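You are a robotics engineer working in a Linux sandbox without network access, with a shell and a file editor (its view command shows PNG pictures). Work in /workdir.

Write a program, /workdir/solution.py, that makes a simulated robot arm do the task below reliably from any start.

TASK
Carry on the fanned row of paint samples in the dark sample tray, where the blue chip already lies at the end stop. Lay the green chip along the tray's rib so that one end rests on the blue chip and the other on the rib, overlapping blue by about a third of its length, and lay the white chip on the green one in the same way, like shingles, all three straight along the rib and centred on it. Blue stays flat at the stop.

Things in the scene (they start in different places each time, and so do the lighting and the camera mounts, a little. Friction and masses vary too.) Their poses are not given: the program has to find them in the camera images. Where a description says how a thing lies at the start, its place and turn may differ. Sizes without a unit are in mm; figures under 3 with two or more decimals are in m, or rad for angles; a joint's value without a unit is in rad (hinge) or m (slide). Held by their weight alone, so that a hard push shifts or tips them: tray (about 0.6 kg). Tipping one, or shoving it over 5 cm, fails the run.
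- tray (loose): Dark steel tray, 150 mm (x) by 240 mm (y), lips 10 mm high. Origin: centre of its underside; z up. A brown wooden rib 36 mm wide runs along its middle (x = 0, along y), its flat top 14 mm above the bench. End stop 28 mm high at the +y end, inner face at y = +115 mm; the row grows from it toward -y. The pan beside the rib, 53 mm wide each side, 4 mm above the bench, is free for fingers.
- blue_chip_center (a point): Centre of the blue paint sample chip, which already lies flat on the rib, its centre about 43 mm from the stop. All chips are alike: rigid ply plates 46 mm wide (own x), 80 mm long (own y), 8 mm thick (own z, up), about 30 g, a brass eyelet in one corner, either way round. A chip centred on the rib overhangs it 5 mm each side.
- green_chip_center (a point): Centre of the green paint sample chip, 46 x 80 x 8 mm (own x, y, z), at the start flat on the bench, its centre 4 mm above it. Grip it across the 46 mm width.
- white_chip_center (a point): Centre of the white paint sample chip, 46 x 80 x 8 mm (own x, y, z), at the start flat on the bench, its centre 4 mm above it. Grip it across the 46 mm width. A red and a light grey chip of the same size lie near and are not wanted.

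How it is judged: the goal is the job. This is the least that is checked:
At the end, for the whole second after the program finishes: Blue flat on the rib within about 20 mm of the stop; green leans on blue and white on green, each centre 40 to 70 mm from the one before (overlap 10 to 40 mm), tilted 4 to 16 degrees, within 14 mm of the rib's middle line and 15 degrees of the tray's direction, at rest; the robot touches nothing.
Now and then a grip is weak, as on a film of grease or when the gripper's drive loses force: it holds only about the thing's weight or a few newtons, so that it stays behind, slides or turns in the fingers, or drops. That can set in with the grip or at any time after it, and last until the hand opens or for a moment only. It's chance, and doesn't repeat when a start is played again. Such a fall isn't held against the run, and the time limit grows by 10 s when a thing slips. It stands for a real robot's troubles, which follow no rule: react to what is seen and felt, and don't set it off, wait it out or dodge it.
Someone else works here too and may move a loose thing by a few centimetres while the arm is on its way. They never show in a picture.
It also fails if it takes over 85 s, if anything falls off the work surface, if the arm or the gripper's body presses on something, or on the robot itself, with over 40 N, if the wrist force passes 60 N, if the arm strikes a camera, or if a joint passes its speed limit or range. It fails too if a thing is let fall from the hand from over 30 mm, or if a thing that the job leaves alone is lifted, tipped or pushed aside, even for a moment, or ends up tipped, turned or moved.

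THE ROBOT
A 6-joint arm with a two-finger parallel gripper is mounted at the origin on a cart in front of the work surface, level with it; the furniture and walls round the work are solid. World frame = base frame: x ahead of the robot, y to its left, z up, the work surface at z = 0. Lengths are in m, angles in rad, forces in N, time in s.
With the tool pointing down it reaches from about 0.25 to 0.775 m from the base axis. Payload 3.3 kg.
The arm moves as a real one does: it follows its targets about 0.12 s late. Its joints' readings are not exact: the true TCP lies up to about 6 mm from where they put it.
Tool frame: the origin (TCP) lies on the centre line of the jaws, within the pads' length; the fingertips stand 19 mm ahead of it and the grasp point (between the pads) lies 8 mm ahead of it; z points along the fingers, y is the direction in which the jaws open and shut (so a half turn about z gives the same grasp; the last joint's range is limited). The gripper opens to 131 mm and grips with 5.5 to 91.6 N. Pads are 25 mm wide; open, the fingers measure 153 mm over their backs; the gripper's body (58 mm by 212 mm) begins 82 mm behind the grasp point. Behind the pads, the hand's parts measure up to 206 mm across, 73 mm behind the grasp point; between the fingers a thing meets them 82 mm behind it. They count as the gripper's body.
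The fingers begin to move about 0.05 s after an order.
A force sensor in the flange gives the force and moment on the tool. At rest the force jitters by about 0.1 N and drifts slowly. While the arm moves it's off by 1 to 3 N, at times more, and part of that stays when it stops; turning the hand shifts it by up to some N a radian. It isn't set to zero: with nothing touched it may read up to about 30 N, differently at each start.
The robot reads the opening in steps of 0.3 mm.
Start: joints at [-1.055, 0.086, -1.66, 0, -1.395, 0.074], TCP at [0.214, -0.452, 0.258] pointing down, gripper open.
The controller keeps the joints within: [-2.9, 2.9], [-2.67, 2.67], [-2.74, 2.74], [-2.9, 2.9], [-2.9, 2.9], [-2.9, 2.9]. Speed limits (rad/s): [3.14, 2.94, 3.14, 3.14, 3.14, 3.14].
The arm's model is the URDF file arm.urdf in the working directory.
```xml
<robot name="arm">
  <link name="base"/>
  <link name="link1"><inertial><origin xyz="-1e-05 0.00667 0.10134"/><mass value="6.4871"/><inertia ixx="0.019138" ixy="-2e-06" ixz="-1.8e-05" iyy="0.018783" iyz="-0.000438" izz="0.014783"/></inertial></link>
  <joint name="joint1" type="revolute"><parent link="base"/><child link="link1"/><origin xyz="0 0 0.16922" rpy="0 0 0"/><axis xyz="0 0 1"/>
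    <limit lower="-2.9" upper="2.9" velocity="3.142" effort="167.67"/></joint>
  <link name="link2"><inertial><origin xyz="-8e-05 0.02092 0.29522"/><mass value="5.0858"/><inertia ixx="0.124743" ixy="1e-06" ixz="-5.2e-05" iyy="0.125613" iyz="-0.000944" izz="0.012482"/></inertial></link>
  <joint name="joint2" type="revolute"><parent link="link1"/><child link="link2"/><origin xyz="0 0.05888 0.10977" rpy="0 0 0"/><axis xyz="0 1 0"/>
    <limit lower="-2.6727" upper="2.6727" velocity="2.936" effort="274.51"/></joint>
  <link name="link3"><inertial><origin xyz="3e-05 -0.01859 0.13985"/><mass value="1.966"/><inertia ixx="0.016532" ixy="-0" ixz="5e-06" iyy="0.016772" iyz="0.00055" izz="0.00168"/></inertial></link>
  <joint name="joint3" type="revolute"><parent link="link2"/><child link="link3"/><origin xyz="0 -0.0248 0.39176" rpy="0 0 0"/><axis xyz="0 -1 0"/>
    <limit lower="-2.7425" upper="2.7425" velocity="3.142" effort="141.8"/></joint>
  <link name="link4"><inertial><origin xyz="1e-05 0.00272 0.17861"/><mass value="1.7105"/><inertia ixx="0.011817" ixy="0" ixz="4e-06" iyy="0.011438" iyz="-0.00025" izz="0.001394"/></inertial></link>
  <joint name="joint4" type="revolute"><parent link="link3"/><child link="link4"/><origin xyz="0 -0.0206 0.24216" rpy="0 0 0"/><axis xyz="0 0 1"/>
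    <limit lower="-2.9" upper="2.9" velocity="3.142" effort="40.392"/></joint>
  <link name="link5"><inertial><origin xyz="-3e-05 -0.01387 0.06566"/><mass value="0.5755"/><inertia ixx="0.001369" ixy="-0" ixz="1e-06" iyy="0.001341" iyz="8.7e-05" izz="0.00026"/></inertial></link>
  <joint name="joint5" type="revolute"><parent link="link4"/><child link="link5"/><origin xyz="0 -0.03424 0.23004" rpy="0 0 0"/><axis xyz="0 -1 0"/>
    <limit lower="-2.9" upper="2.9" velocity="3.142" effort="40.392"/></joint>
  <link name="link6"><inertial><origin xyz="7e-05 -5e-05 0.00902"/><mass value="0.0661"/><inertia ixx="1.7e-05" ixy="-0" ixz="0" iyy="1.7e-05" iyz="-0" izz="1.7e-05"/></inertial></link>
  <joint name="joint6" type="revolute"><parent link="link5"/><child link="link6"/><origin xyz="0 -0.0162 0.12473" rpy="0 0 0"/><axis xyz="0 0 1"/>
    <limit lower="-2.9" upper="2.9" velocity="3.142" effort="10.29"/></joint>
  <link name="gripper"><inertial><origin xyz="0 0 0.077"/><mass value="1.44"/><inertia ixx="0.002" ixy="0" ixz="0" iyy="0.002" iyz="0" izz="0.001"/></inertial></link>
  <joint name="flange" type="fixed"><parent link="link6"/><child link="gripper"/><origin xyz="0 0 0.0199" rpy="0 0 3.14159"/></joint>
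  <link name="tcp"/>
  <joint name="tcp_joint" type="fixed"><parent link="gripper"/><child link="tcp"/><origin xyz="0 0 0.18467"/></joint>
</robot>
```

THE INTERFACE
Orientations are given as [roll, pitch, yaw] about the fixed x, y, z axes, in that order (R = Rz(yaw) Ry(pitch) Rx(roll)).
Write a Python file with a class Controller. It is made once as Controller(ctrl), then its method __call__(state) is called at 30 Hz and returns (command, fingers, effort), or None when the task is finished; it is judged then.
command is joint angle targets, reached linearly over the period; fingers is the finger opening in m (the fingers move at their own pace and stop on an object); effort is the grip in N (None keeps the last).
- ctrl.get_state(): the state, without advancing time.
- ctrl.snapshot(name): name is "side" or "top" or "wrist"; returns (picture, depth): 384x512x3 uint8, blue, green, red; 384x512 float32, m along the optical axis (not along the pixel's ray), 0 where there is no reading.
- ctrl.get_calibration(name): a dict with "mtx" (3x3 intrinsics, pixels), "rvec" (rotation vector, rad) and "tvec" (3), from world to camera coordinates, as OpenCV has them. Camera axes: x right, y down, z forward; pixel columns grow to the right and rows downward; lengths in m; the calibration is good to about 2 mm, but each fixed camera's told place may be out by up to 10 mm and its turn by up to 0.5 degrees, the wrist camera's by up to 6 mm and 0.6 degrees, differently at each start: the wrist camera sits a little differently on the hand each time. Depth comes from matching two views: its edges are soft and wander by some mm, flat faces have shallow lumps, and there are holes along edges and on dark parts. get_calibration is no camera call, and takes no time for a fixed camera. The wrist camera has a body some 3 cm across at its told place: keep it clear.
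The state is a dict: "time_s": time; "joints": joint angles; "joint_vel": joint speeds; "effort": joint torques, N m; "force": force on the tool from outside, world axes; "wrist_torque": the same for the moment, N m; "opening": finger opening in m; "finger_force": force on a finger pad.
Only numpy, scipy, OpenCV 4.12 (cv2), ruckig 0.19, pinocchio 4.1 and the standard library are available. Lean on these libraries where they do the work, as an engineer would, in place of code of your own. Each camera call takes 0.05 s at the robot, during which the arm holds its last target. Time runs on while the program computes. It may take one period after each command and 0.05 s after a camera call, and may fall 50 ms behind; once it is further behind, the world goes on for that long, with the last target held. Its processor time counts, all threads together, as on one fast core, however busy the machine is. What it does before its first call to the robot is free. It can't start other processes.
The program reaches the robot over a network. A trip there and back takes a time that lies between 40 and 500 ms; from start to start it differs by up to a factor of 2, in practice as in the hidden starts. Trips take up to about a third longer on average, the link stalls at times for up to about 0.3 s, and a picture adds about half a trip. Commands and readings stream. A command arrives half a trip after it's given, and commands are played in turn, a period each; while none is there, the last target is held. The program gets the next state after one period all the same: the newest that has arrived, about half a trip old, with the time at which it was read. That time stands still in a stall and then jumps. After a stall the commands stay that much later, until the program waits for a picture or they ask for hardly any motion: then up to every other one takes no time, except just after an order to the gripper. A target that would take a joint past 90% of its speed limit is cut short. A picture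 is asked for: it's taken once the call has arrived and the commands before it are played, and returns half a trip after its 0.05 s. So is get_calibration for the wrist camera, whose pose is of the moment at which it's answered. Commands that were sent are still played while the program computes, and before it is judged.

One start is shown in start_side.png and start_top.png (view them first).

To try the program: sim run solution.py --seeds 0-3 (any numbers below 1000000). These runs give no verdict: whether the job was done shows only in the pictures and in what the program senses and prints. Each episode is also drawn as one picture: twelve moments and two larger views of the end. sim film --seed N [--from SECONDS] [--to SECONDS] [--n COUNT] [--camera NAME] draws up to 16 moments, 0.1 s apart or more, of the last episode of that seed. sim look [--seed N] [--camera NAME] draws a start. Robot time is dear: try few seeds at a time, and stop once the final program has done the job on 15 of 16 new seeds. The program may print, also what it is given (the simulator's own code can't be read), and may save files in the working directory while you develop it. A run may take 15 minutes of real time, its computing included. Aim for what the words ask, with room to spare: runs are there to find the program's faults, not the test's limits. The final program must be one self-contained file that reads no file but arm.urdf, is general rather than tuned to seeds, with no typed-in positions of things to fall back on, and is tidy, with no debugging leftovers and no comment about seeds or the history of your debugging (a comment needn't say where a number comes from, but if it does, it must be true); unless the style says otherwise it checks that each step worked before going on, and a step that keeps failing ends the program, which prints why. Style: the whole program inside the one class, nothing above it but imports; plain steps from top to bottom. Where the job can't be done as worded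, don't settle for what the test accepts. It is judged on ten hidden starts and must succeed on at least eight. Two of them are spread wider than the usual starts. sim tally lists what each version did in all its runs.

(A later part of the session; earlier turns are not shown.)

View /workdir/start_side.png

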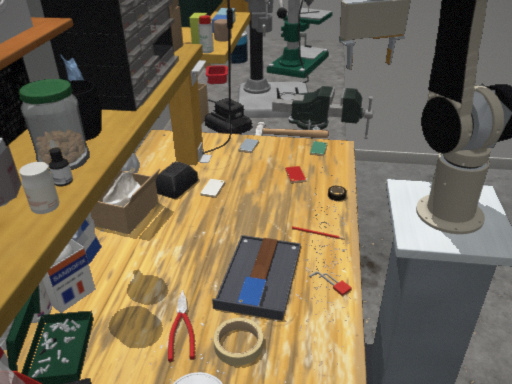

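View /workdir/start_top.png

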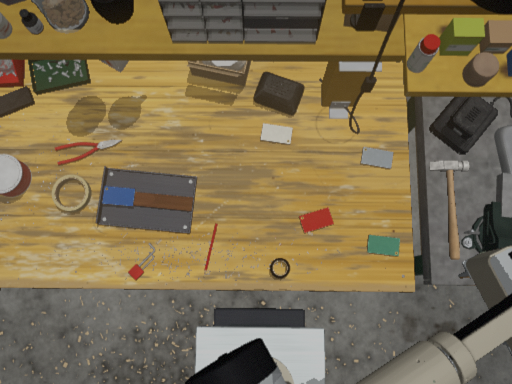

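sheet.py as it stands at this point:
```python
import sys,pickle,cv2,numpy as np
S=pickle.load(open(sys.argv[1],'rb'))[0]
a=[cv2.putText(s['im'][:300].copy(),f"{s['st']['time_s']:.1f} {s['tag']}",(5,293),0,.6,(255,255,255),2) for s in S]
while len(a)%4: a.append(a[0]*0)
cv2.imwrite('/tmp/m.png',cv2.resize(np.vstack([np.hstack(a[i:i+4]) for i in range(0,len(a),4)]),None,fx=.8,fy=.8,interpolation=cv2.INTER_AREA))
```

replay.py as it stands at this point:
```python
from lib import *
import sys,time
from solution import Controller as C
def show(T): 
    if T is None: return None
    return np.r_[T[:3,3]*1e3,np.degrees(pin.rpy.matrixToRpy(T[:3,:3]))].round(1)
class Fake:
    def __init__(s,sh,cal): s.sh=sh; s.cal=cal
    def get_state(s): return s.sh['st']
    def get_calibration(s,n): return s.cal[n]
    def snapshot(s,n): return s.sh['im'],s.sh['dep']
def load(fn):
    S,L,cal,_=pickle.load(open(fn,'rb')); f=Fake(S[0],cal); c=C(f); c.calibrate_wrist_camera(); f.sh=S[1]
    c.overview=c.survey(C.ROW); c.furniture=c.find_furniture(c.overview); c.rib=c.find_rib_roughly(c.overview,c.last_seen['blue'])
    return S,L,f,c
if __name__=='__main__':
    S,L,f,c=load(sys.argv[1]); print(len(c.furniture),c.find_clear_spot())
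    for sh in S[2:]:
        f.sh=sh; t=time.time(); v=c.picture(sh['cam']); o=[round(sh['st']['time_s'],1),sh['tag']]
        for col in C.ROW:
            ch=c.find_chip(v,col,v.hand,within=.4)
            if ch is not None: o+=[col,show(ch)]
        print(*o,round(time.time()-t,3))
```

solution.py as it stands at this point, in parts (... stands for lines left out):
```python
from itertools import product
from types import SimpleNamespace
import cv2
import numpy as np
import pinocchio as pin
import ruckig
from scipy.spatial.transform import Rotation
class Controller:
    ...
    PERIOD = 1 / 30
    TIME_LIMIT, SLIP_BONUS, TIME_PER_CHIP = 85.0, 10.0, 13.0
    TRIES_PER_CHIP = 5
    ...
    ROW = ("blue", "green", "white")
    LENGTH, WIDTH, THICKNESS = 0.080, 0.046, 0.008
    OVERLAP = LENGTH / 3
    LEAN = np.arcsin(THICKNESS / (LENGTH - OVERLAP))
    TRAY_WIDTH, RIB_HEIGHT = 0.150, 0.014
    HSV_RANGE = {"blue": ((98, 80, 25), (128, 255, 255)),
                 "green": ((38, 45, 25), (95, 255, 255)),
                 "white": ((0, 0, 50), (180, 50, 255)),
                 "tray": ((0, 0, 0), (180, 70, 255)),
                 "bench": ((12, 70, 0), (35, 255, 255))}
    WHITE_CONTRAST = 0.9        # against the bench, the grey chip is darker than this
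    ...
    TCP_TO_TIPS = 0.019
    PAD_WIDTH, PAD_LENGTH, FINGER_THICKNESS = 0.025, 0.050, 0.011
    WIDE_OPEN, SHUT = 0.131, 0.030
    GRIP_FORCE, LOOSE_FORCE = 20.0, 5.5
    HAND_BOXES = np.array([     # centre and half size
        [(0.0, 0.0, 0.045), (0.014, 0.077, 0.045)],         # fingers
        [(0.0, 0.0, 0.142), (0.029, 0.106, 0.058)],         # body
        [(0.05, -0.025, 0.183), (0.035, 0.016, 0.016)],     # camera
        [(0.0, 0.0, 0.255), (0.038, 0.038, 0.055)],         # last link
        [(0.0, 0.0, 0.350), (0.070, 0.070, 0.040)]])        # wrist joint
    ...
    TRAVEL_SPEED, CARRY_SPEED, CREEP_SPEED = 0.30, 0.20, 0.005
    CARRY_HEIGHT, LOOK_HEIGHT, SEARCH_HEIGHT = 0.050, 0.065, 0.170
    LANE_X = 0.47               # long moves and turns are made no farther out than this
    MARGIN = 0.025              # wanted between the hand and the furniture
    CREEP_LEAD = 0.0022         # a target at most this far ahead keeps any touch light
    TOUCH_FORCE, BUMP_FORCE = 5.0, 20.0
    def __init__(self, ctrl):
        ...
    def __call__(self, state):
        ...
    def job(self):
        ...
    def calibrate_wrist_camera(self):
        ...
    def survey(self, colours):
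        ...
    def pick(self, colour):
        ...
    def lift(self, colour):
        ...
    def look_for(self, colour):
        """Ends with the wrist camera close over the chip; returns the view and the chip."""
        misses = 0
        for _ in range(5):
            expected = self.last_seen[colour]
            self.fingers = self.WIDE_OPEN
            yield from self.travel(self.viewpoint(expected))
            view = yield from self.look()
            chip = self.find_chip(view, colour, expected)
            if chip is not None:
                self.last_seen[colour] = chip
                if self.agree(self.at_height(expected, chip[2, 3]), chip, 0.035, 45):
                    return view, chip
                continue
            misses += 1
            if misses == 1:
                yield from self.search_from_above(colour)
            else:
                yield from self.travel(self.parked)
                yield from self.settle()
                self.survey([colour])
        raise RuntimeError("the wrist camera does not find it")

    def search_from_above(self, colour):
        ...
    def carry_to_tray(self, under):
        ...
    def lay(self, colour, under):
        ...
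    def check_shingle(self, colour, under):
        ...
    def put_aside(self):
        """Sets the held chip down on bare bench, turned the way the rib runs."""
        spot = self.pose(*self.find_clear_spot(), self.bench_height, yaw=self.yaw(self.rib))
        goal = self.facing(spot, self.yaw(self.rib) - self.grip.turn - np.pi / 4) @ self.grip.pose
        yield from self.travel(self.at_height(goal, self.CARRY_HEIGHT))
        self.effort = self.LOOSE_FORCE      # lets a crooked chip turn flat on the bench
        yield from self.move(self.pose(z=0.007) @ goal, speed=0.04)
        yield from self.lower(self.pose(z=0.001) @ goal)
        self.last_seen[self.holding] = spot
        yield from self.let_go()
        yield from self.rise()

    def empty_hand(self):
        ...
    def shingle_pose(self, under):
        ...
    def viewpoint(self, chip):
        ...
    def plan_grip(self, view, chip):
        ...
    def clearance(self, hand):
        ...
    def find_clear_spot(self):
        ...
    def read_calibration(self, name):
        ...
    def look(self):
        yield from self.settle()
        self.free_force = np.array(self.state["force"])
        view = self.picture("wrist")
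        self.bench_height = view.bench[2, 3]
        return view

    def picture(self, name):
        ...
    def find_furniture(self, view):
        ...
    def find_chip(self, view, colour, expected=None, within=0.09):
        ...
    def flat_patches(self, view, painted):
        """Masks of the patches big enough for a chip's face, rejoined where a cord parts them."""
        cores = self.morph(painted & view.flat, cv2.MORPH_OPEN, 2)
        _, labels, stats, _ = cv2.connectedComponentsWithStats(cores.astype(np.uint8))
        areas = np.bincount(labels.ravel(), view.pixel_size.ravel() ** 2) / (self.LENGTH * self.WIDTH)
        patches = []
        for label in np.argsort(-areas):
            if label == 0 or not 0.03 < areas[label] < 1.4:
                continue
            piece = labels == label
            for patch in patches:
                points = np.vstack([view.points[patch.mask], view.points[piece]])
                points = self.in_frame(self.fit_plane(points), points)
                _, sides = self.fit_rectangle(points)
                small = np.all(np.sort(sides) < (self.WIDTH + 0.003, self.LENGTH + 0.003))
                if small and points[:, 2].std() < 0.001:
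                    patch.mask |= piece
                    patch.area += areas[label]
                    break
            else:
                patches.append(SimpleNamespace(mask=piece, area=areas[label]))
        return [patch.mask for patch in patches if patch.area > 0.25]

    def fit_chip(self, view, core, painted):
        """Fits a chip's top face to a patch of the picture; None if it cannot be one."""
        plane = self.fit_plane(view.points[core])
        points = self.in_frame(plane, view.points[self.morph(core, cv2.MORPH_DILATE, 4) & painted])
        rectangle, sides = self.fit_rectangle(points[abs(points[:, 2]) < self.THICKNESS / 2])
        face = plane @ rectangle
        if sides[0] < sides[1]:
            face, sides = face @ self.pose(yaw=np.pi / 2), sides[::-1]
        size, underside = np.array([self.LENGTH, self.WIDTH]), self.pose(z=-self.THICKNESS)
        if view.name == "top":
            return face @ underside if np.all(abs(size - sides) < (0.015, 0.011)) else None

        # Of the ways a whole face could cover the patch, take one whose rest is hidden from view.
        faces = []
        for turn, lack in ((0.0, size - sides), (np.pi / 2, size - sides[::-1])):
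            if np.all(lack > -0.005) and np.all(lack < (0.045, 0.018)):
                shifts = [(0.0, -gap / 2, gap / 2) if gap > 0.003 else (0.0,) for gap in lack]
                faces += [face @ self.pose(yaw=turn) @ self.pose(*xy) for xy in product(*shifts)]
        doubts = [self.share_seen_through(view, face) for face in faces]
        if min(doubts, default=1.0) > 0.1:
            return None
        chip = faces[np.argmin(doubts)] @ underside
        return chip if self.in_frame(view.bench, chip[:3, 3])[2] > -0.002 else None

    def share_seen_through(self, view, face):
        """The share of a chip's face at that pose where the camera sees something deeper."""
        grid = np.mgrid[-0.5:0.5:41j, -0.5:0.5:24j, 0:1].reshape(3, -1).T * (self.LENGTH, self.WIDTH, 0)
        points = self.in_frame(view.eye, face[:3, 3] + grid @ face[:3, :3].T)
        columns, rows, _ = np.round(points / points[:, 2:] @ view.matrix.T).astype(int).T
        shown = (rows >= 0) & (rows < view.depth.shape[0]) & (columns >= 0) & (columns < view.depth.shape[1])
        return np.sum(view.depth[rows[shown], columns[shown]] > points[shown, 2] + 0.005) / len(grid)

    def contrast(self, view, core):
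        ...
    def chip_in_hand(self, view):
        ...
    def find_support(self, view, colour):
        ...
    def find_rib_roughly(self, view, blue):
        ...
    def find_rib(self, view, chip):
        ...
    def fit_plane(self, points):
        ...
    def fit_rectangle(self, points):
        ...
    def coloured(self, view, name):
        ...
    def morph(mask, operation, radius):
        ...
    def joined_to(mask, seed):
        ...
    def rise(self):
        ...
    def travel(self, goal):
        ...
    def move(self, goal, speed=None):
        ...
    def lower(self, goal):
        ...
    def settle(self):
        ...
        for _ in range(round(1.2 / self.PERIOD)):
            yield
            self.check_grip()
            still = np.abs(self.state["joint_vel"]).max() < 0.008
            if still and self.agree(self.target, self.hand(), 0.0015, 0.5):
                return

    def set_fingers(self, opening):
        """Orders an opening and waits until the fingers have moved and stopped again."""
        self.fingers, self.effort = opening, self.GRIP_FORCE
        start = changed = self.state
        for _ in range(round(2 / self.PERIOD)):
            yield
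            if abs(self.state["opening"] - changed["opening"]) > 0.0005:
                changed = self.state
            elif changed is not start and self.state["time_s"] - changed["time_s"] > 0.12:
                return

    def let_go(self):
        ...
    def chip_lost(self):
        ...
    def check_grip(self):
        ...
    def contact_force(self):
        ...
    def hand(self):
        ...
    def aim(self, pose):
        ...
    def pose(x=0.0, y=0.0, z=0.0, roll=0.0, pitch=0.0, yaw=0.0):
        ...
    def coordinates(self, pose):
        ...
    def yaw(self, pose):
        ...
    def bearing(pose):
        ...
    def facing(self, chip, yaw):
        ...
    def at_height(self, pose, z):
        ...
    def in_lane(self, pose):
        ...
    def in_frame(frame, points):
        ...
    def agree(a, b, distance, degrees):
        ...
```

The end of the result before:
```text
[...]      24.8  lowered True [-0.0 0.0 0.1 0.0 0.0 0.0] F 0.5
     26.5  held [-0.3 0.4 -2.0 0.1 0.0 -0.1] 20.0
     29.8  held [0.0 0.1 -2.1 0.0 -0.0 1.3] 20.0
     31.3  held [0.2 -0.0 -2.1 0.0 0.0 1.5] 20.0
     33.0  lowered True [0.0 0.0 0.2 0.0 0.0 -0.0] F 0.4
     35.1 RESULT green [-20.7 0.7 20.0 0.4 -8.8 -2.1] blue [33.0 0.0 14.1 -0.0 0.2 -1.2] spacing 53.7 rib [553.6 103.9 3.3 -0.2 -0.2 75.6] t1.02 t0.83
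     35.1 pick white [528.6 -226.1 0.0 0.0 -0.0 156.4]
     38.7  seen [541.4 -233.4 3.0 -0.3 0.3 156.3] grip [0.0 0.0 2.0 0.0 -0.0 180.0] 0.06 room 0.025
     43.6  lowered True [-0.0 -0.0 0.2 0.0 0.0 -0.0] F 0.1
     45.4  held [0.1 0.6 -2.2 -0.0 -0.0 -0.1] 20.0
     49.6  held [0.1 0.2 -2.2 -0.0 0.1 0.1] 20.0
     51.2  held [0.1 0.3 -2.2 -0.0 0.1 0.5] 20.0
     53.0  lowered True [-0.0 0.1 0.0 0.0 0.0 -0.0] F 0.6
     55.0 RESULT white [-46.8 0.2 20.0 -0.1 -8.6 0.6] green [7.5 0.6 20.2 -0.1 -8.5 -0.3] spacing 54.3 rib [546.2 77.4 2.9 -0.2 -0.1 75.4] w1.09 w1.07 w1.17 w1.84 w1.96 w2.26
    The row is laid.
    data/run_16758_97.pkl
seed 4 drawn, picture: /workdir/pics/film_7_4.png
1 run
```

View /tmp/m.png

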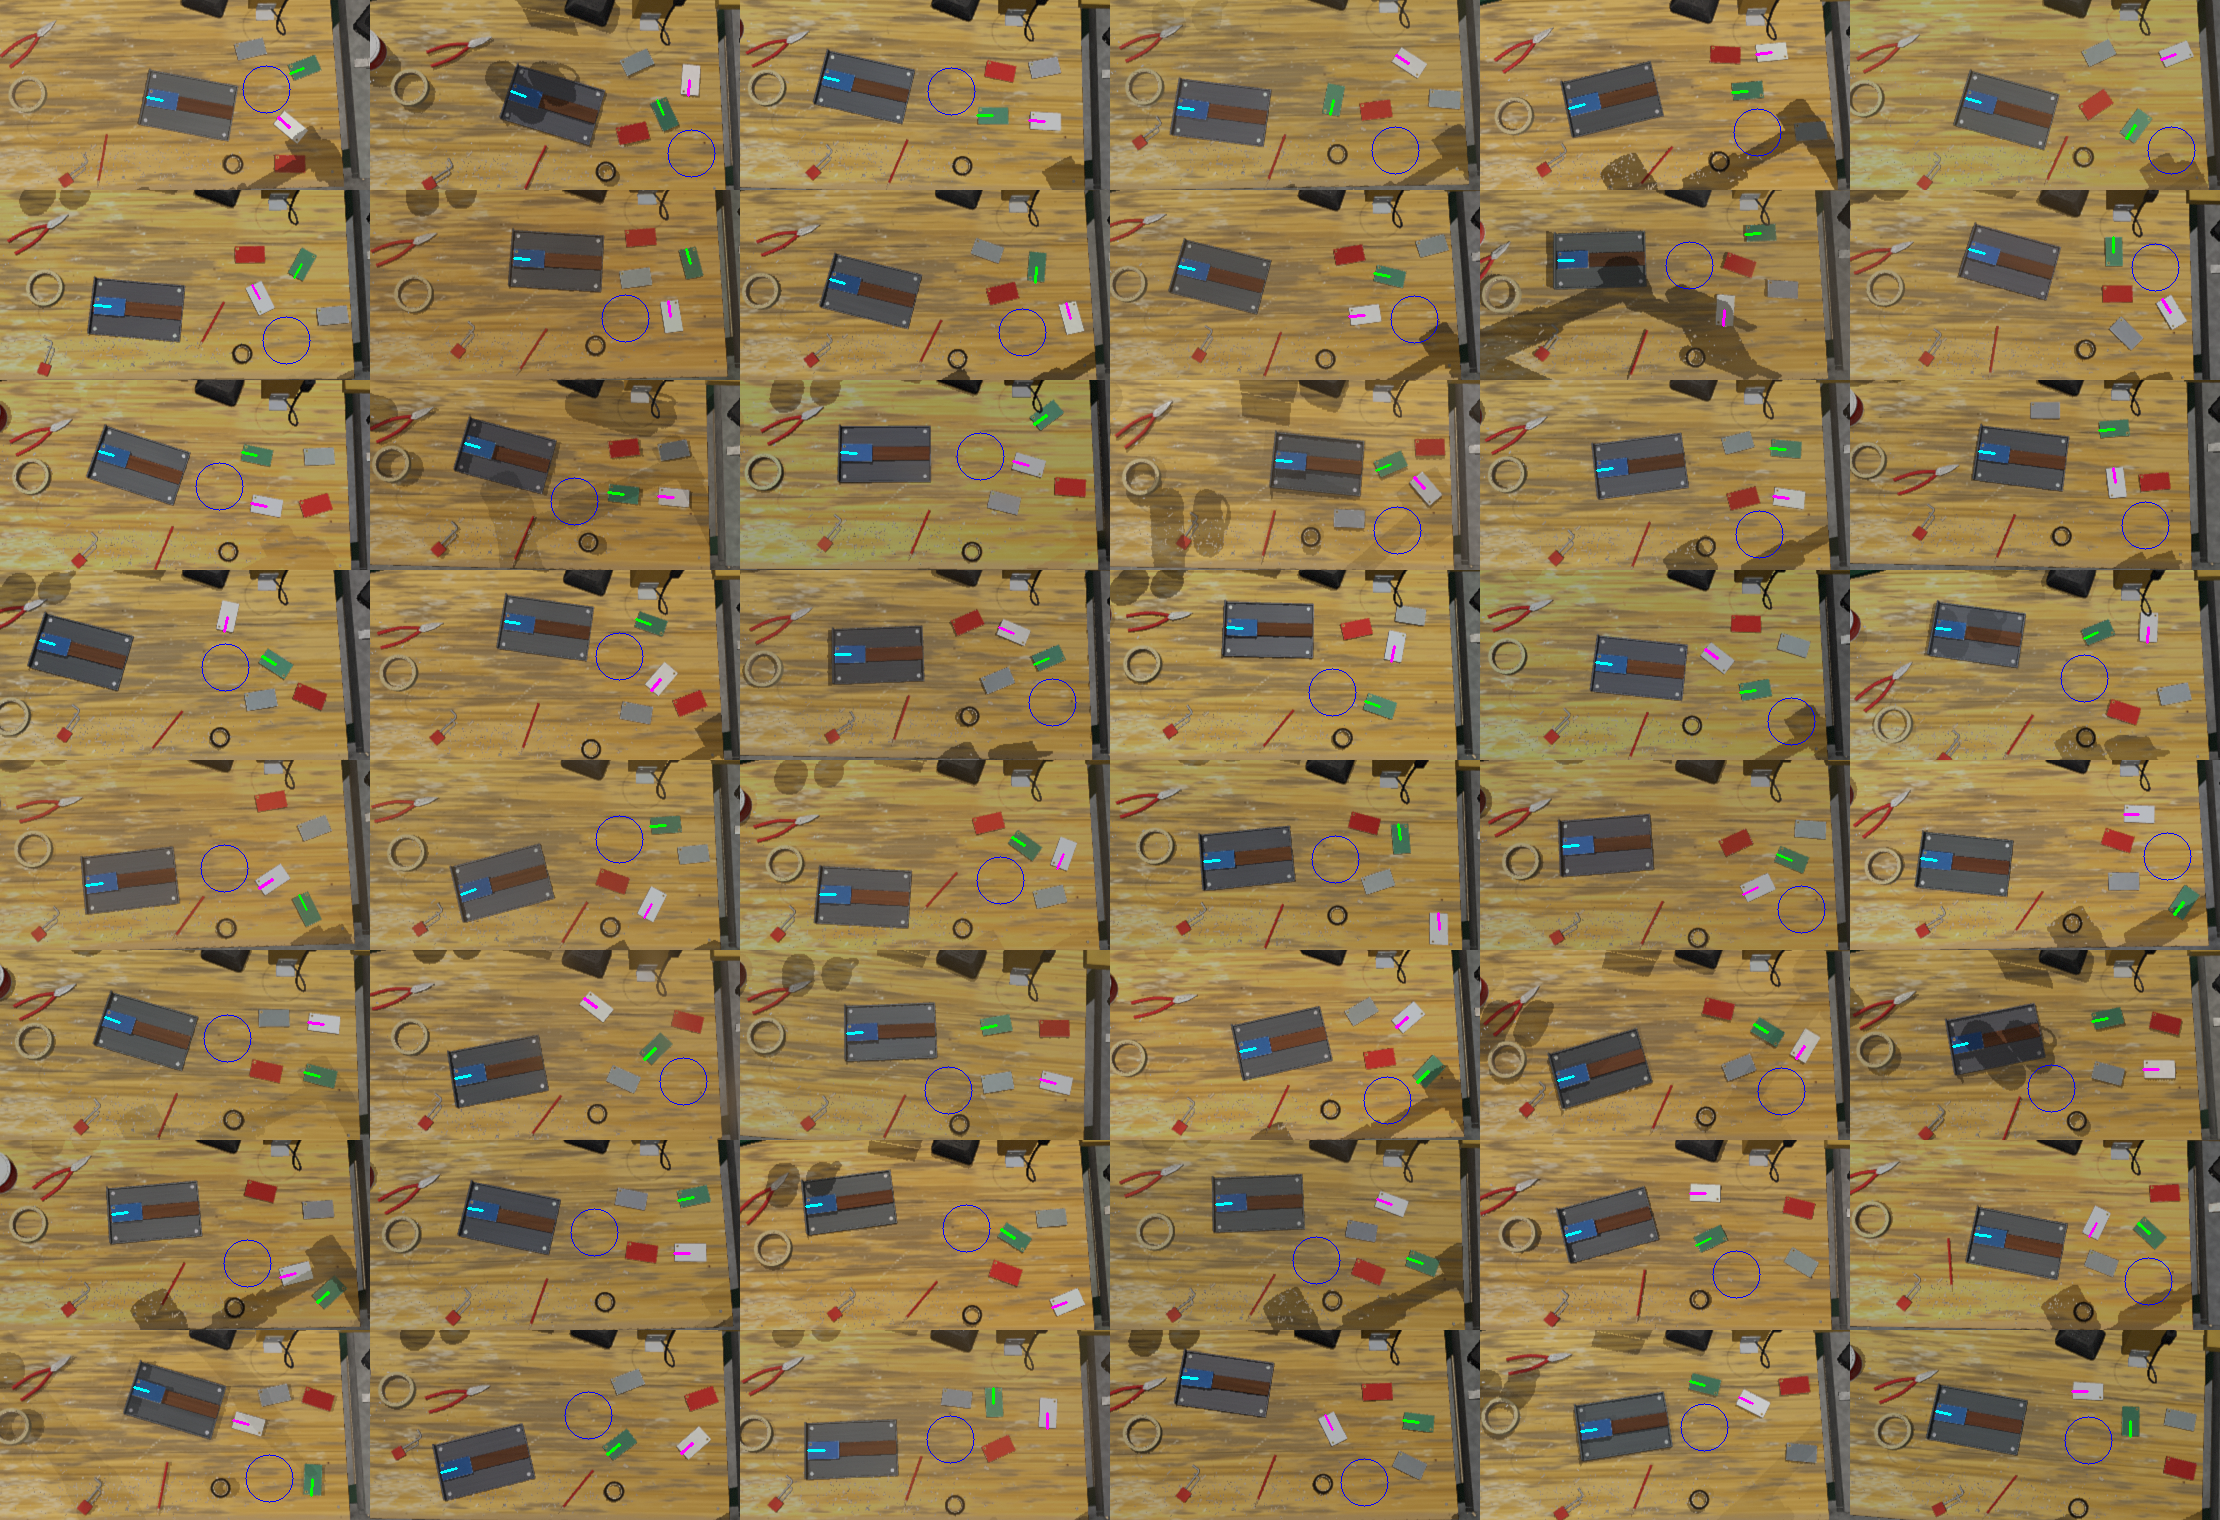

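```bash
cd /workdir; sim film --seed 20 --from 3.5 --to 60 --n 16 --camera wrist;  sim film --seed 20 --from 36 --to 38.5 --n 4 --camera wrist; python3 sheet.py data/run_16758_97.pkl
```

View /workdir/pics/part_2_20.png

View /workdir/pics/part_3_20.png

View /tmp/m.png

```text
picture: /workdir/pics/part_2_20.png
picture: /workdir/pics/part_3_20.png
```

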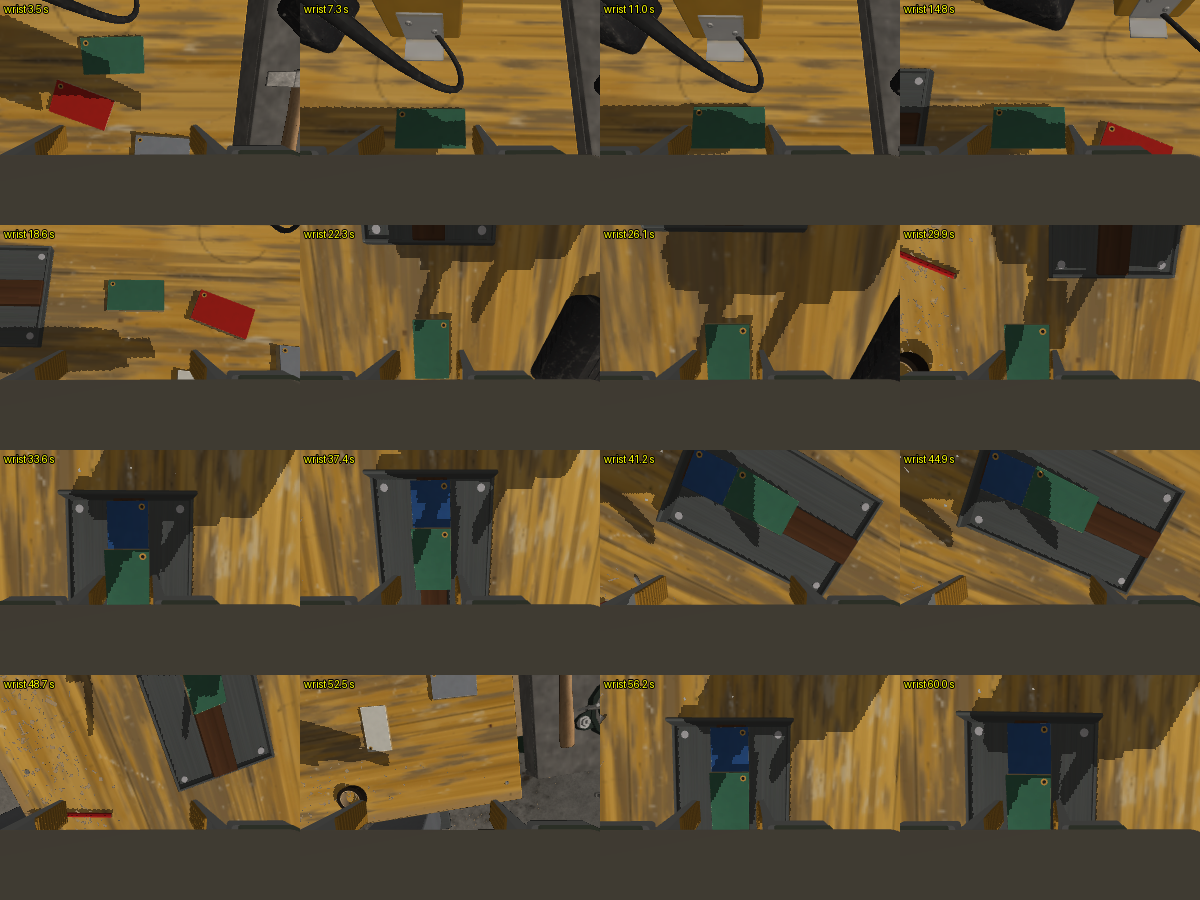

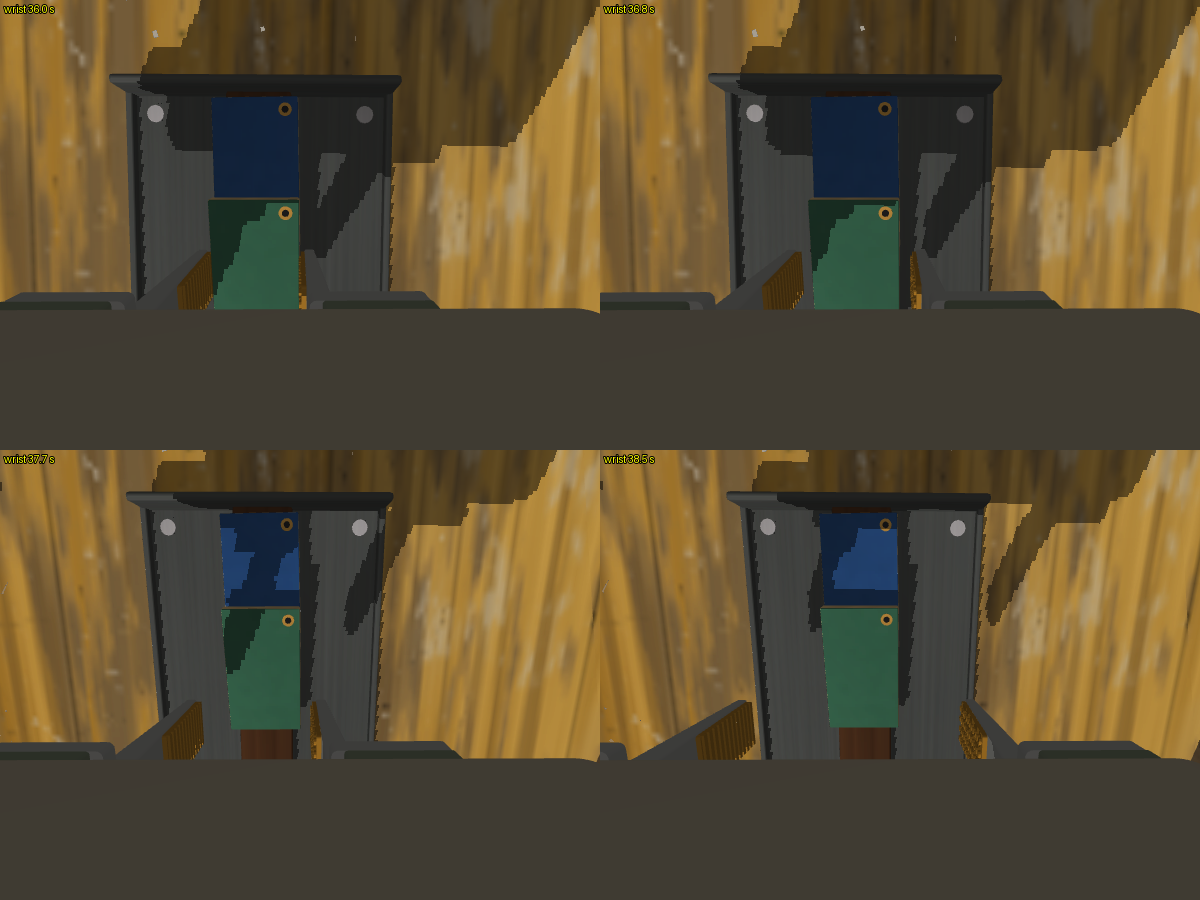

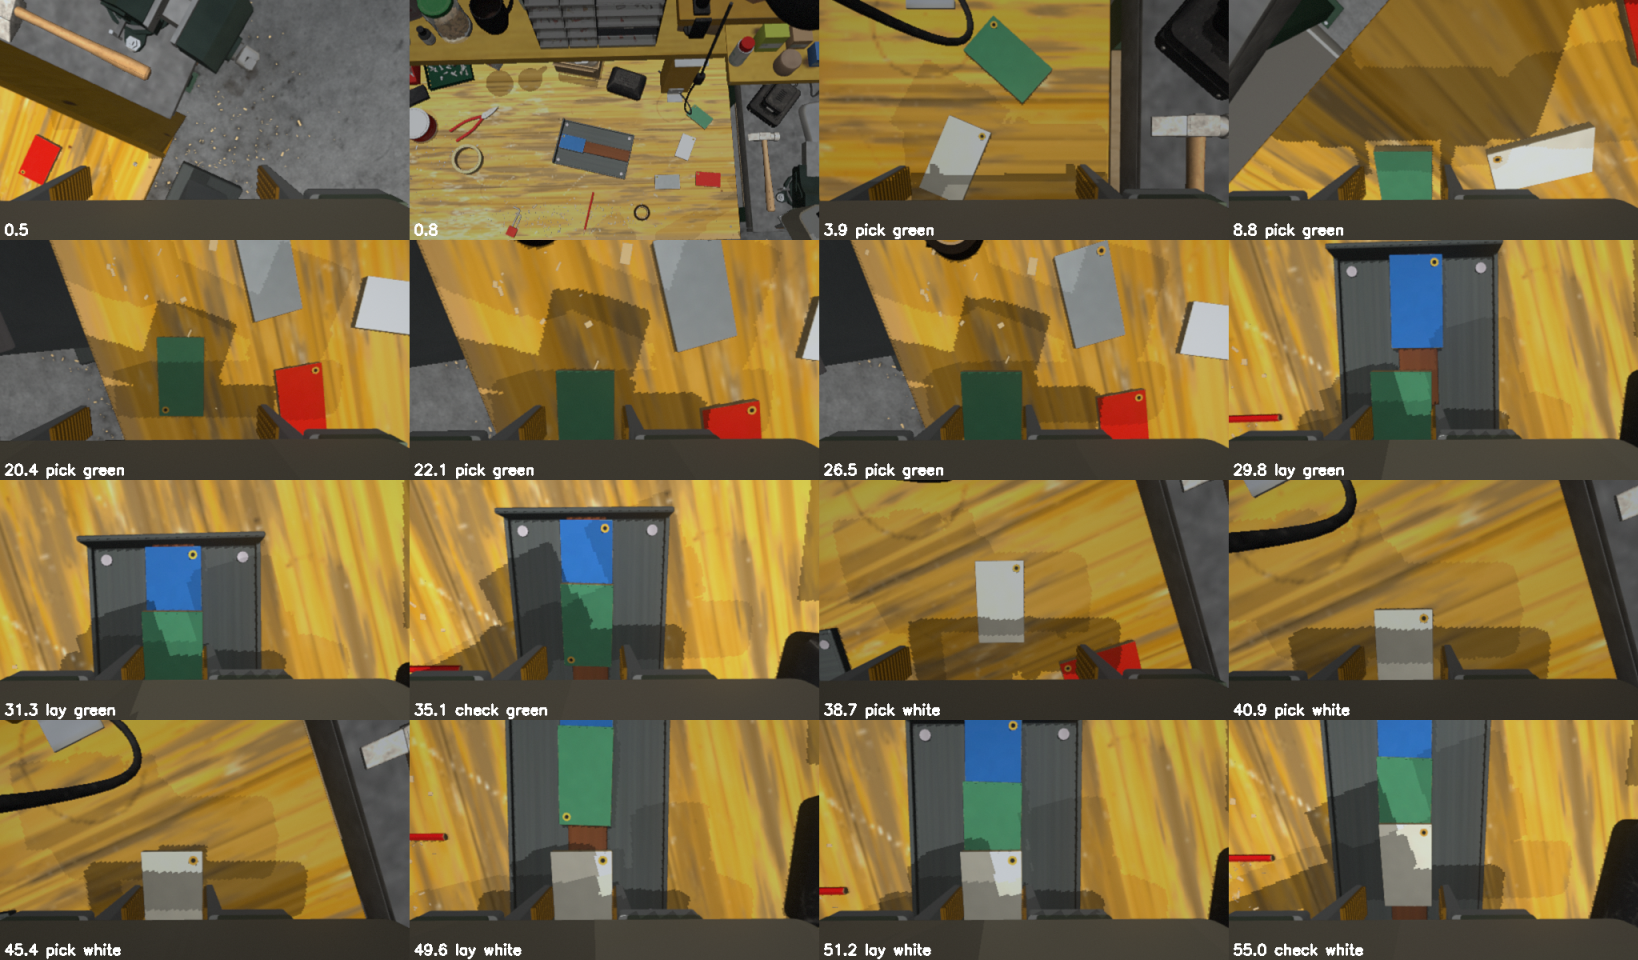

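```bash
cd /workdir; cat > a7.py <<'E'
from replay import *
for fn in sys.argv[1:]:
    S,L,f,c=load(fn); out=[]
    orig=c.share_seen_through; rec=[]
    def tap(v,face): r=orig(v,face); rec.append(r); return r
    c.share_seen_through=tap
    for sh in S[2:]:
        f.sh=sh; v=c.picture(sh['cam'])
        for col in C.ROW[:2]:
            rec.clear(); ch=c.find_chip(v,col,v.hand,within=.4)
            if rec: out.append(f'{col[0]}{min(rec):.3f}')
    P=c.furniture; print(*out); print('cord remnants',P[(P[:,0]<.67)&(P[:,1]>-.27)&(P[:,1]<.3)&(P[:,2]<.55)].round(3))
E
python3 a7.py data/run_*.pkl
python3 - <<'E'
s=open('/workdir/solution.py').read()
s=s.replace("""        grid = np.mgrid[-0.5:0.5:41j, -0.5:0.5:24j, 0:1].reshape(3, -1).T * (self.LENGTH, self.WIDTH, 0)
""","""        inside_blurred_rim = (self.LENGTH - 0.004, self.WIDTH - 0.004, 0)
        grid = np.mgrid[-0.5:0.5:39j, -0.5:0.5:22j, 0:1].reshape(3, -1).T * inside_blurred_rim
""")
s=s.replace("np.all(lack < (0.045, 0.018))","np.all(lack < (0.052, 0.018))").replace("patch.area > 0.25","patch.area > 0.2")
s=s.replace("""        yield from self.travel(self.at_height(goal, self.CARRY_HEIGHT))
        self.effort""","""        yield from self.travel(self.at_height(goal, self.CARRY_HEIGHT))
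        yield from self.zero_force()
        self.effort""")
s=s.replace("""        yield from self.settle()
        self.free_force = np.array(self.state["force"])
        view =""","""        yield from self.zero_force()
        view =""")
s=s.replace('''    def set_fingers(self''','''    def zero_force(self):
        """Comes to rest in free air and takes the force read there as that of no contact."""
        yield from self.settle()
        self.free_force = np.array(self.state["force"])

    def set_fingers(self''')
open('/workdir/solution.py','w').write(s)
s=open('/workdir/wrap.txt').read()
s=s.replace("if r is None:","if r is None or (st['time_s']>83 and not s.HOOK):\n            s.HOOK=1")
open('/workdir/wrap.txt','w').write(s)
E
python3 a7.py data/run_*.pkl; python3 replay.py data/run_16758_97.pkl
```

```text
g0.048 g0.023 g0.025 b0.055 g0.032 b0.058 g0.021 b0.059 g0.085 g0.091 b0.035 g0.054 b0.330 g0.043
cord remnants []
g0.049 g0.032 g0.054 g0.033 g0.027 b0.075 g0.032 b0.067 g0.029 b0.066 g0.095 g0.097 b0.043 g0.065 b0.276 g0.055
cord remnants []
g0.000 g0.000 g0.000 b0.000 g0.000 b0.000 g0.000 b0.000 g0.009 g0.000 b0.002 g0.001 b0.000 g0.000
cord remnants []
g0.000 g0.000 g0.000 g0.000 g0.000 b0.000 g0.005 b0.006 g0.002 b0.000 g0.002 g0.001 b0.000 g0.000 b0.000 g0.006
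cord remnants []
5046 [ 0.32   -0.2394]
3.9 pick green green [ 642.7 -288.5    4.4   -0.2   -0.2   48.2] white [ 541.1 -234.2    3.8    0.    -0.3  -23.1] 0.053
8.8 pick green green [ 641.2 -289.8    3.6    0.6    0.5 -132.3] white [ 539.8 -234.     2.3   -0.3    0.7  156.1] 0.058
20.4 pick green green [ 320.5 -239.4    1.7   -0.1    0.1   74. ] white [ 540.  -232.3    2.4   -0.2    0.4  157. ] 0.064
22.1 pick green green [ 320.9 -239.4    2.1   -0.3    0.2   73.9] 0.052
26.5 pick green green [ 320.2 -239.6   47.6   -0.1    0.2   73.7] white [ 540.5 -232.5    3.     0.     0.5  156.8] 0.059
29.8 lay green blue [562.  136.2  17.1  -0.2  -0.1  74.4] green [525.   42.   48.   -0.1  -8.6  75.3] 0.056
31.3 lay green blue [561.5 135.8  17.2  -0.3  -0.1  74.1] green [548.8  85.3  32.7  -0.3  -8.6  75.7] 0.062
35.1 check green blue [561.7 135.9  17.5  -0.2   0.   74.4] green [547.6  84.   23.2   0.2  -9.   73.5] 0.055
38.7 pick white white [ 541.4 -233.4    3.     0.3   -0.3  -23.7] 0.056
40.9 pick white white [ 541.1 -233.8    3.2    0.4   -0.2  -23.8] 0.05
45.4 pick white white [ 541.9 -233.4   49.     0.4   -0.4  -23.9] 0.071
49.6 lay white green [547.7  84.5  23.2  -0.2  -8.8  74.1] white [522.4 -15.   47.9  -0.2  -8.8  75.7] 0.054
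51.2 lay white blue [564.7 147.2  17.   -0.2  -0.1  74.6] green [547.4  84.5  23.   -0.1  -8.7  73.7] white [534.4  32.6  32.3  -0.3  -8.7  75.7] 0.064
55.0 check white blue [561.9 137.6  17.1  -0.3   0.3  74.5] green [547.4  84.8  23.1  -0.3  -8.6  75.2] white [534.1  32.2  22.8  -0.2  -8.8  76. ] 0.082
```

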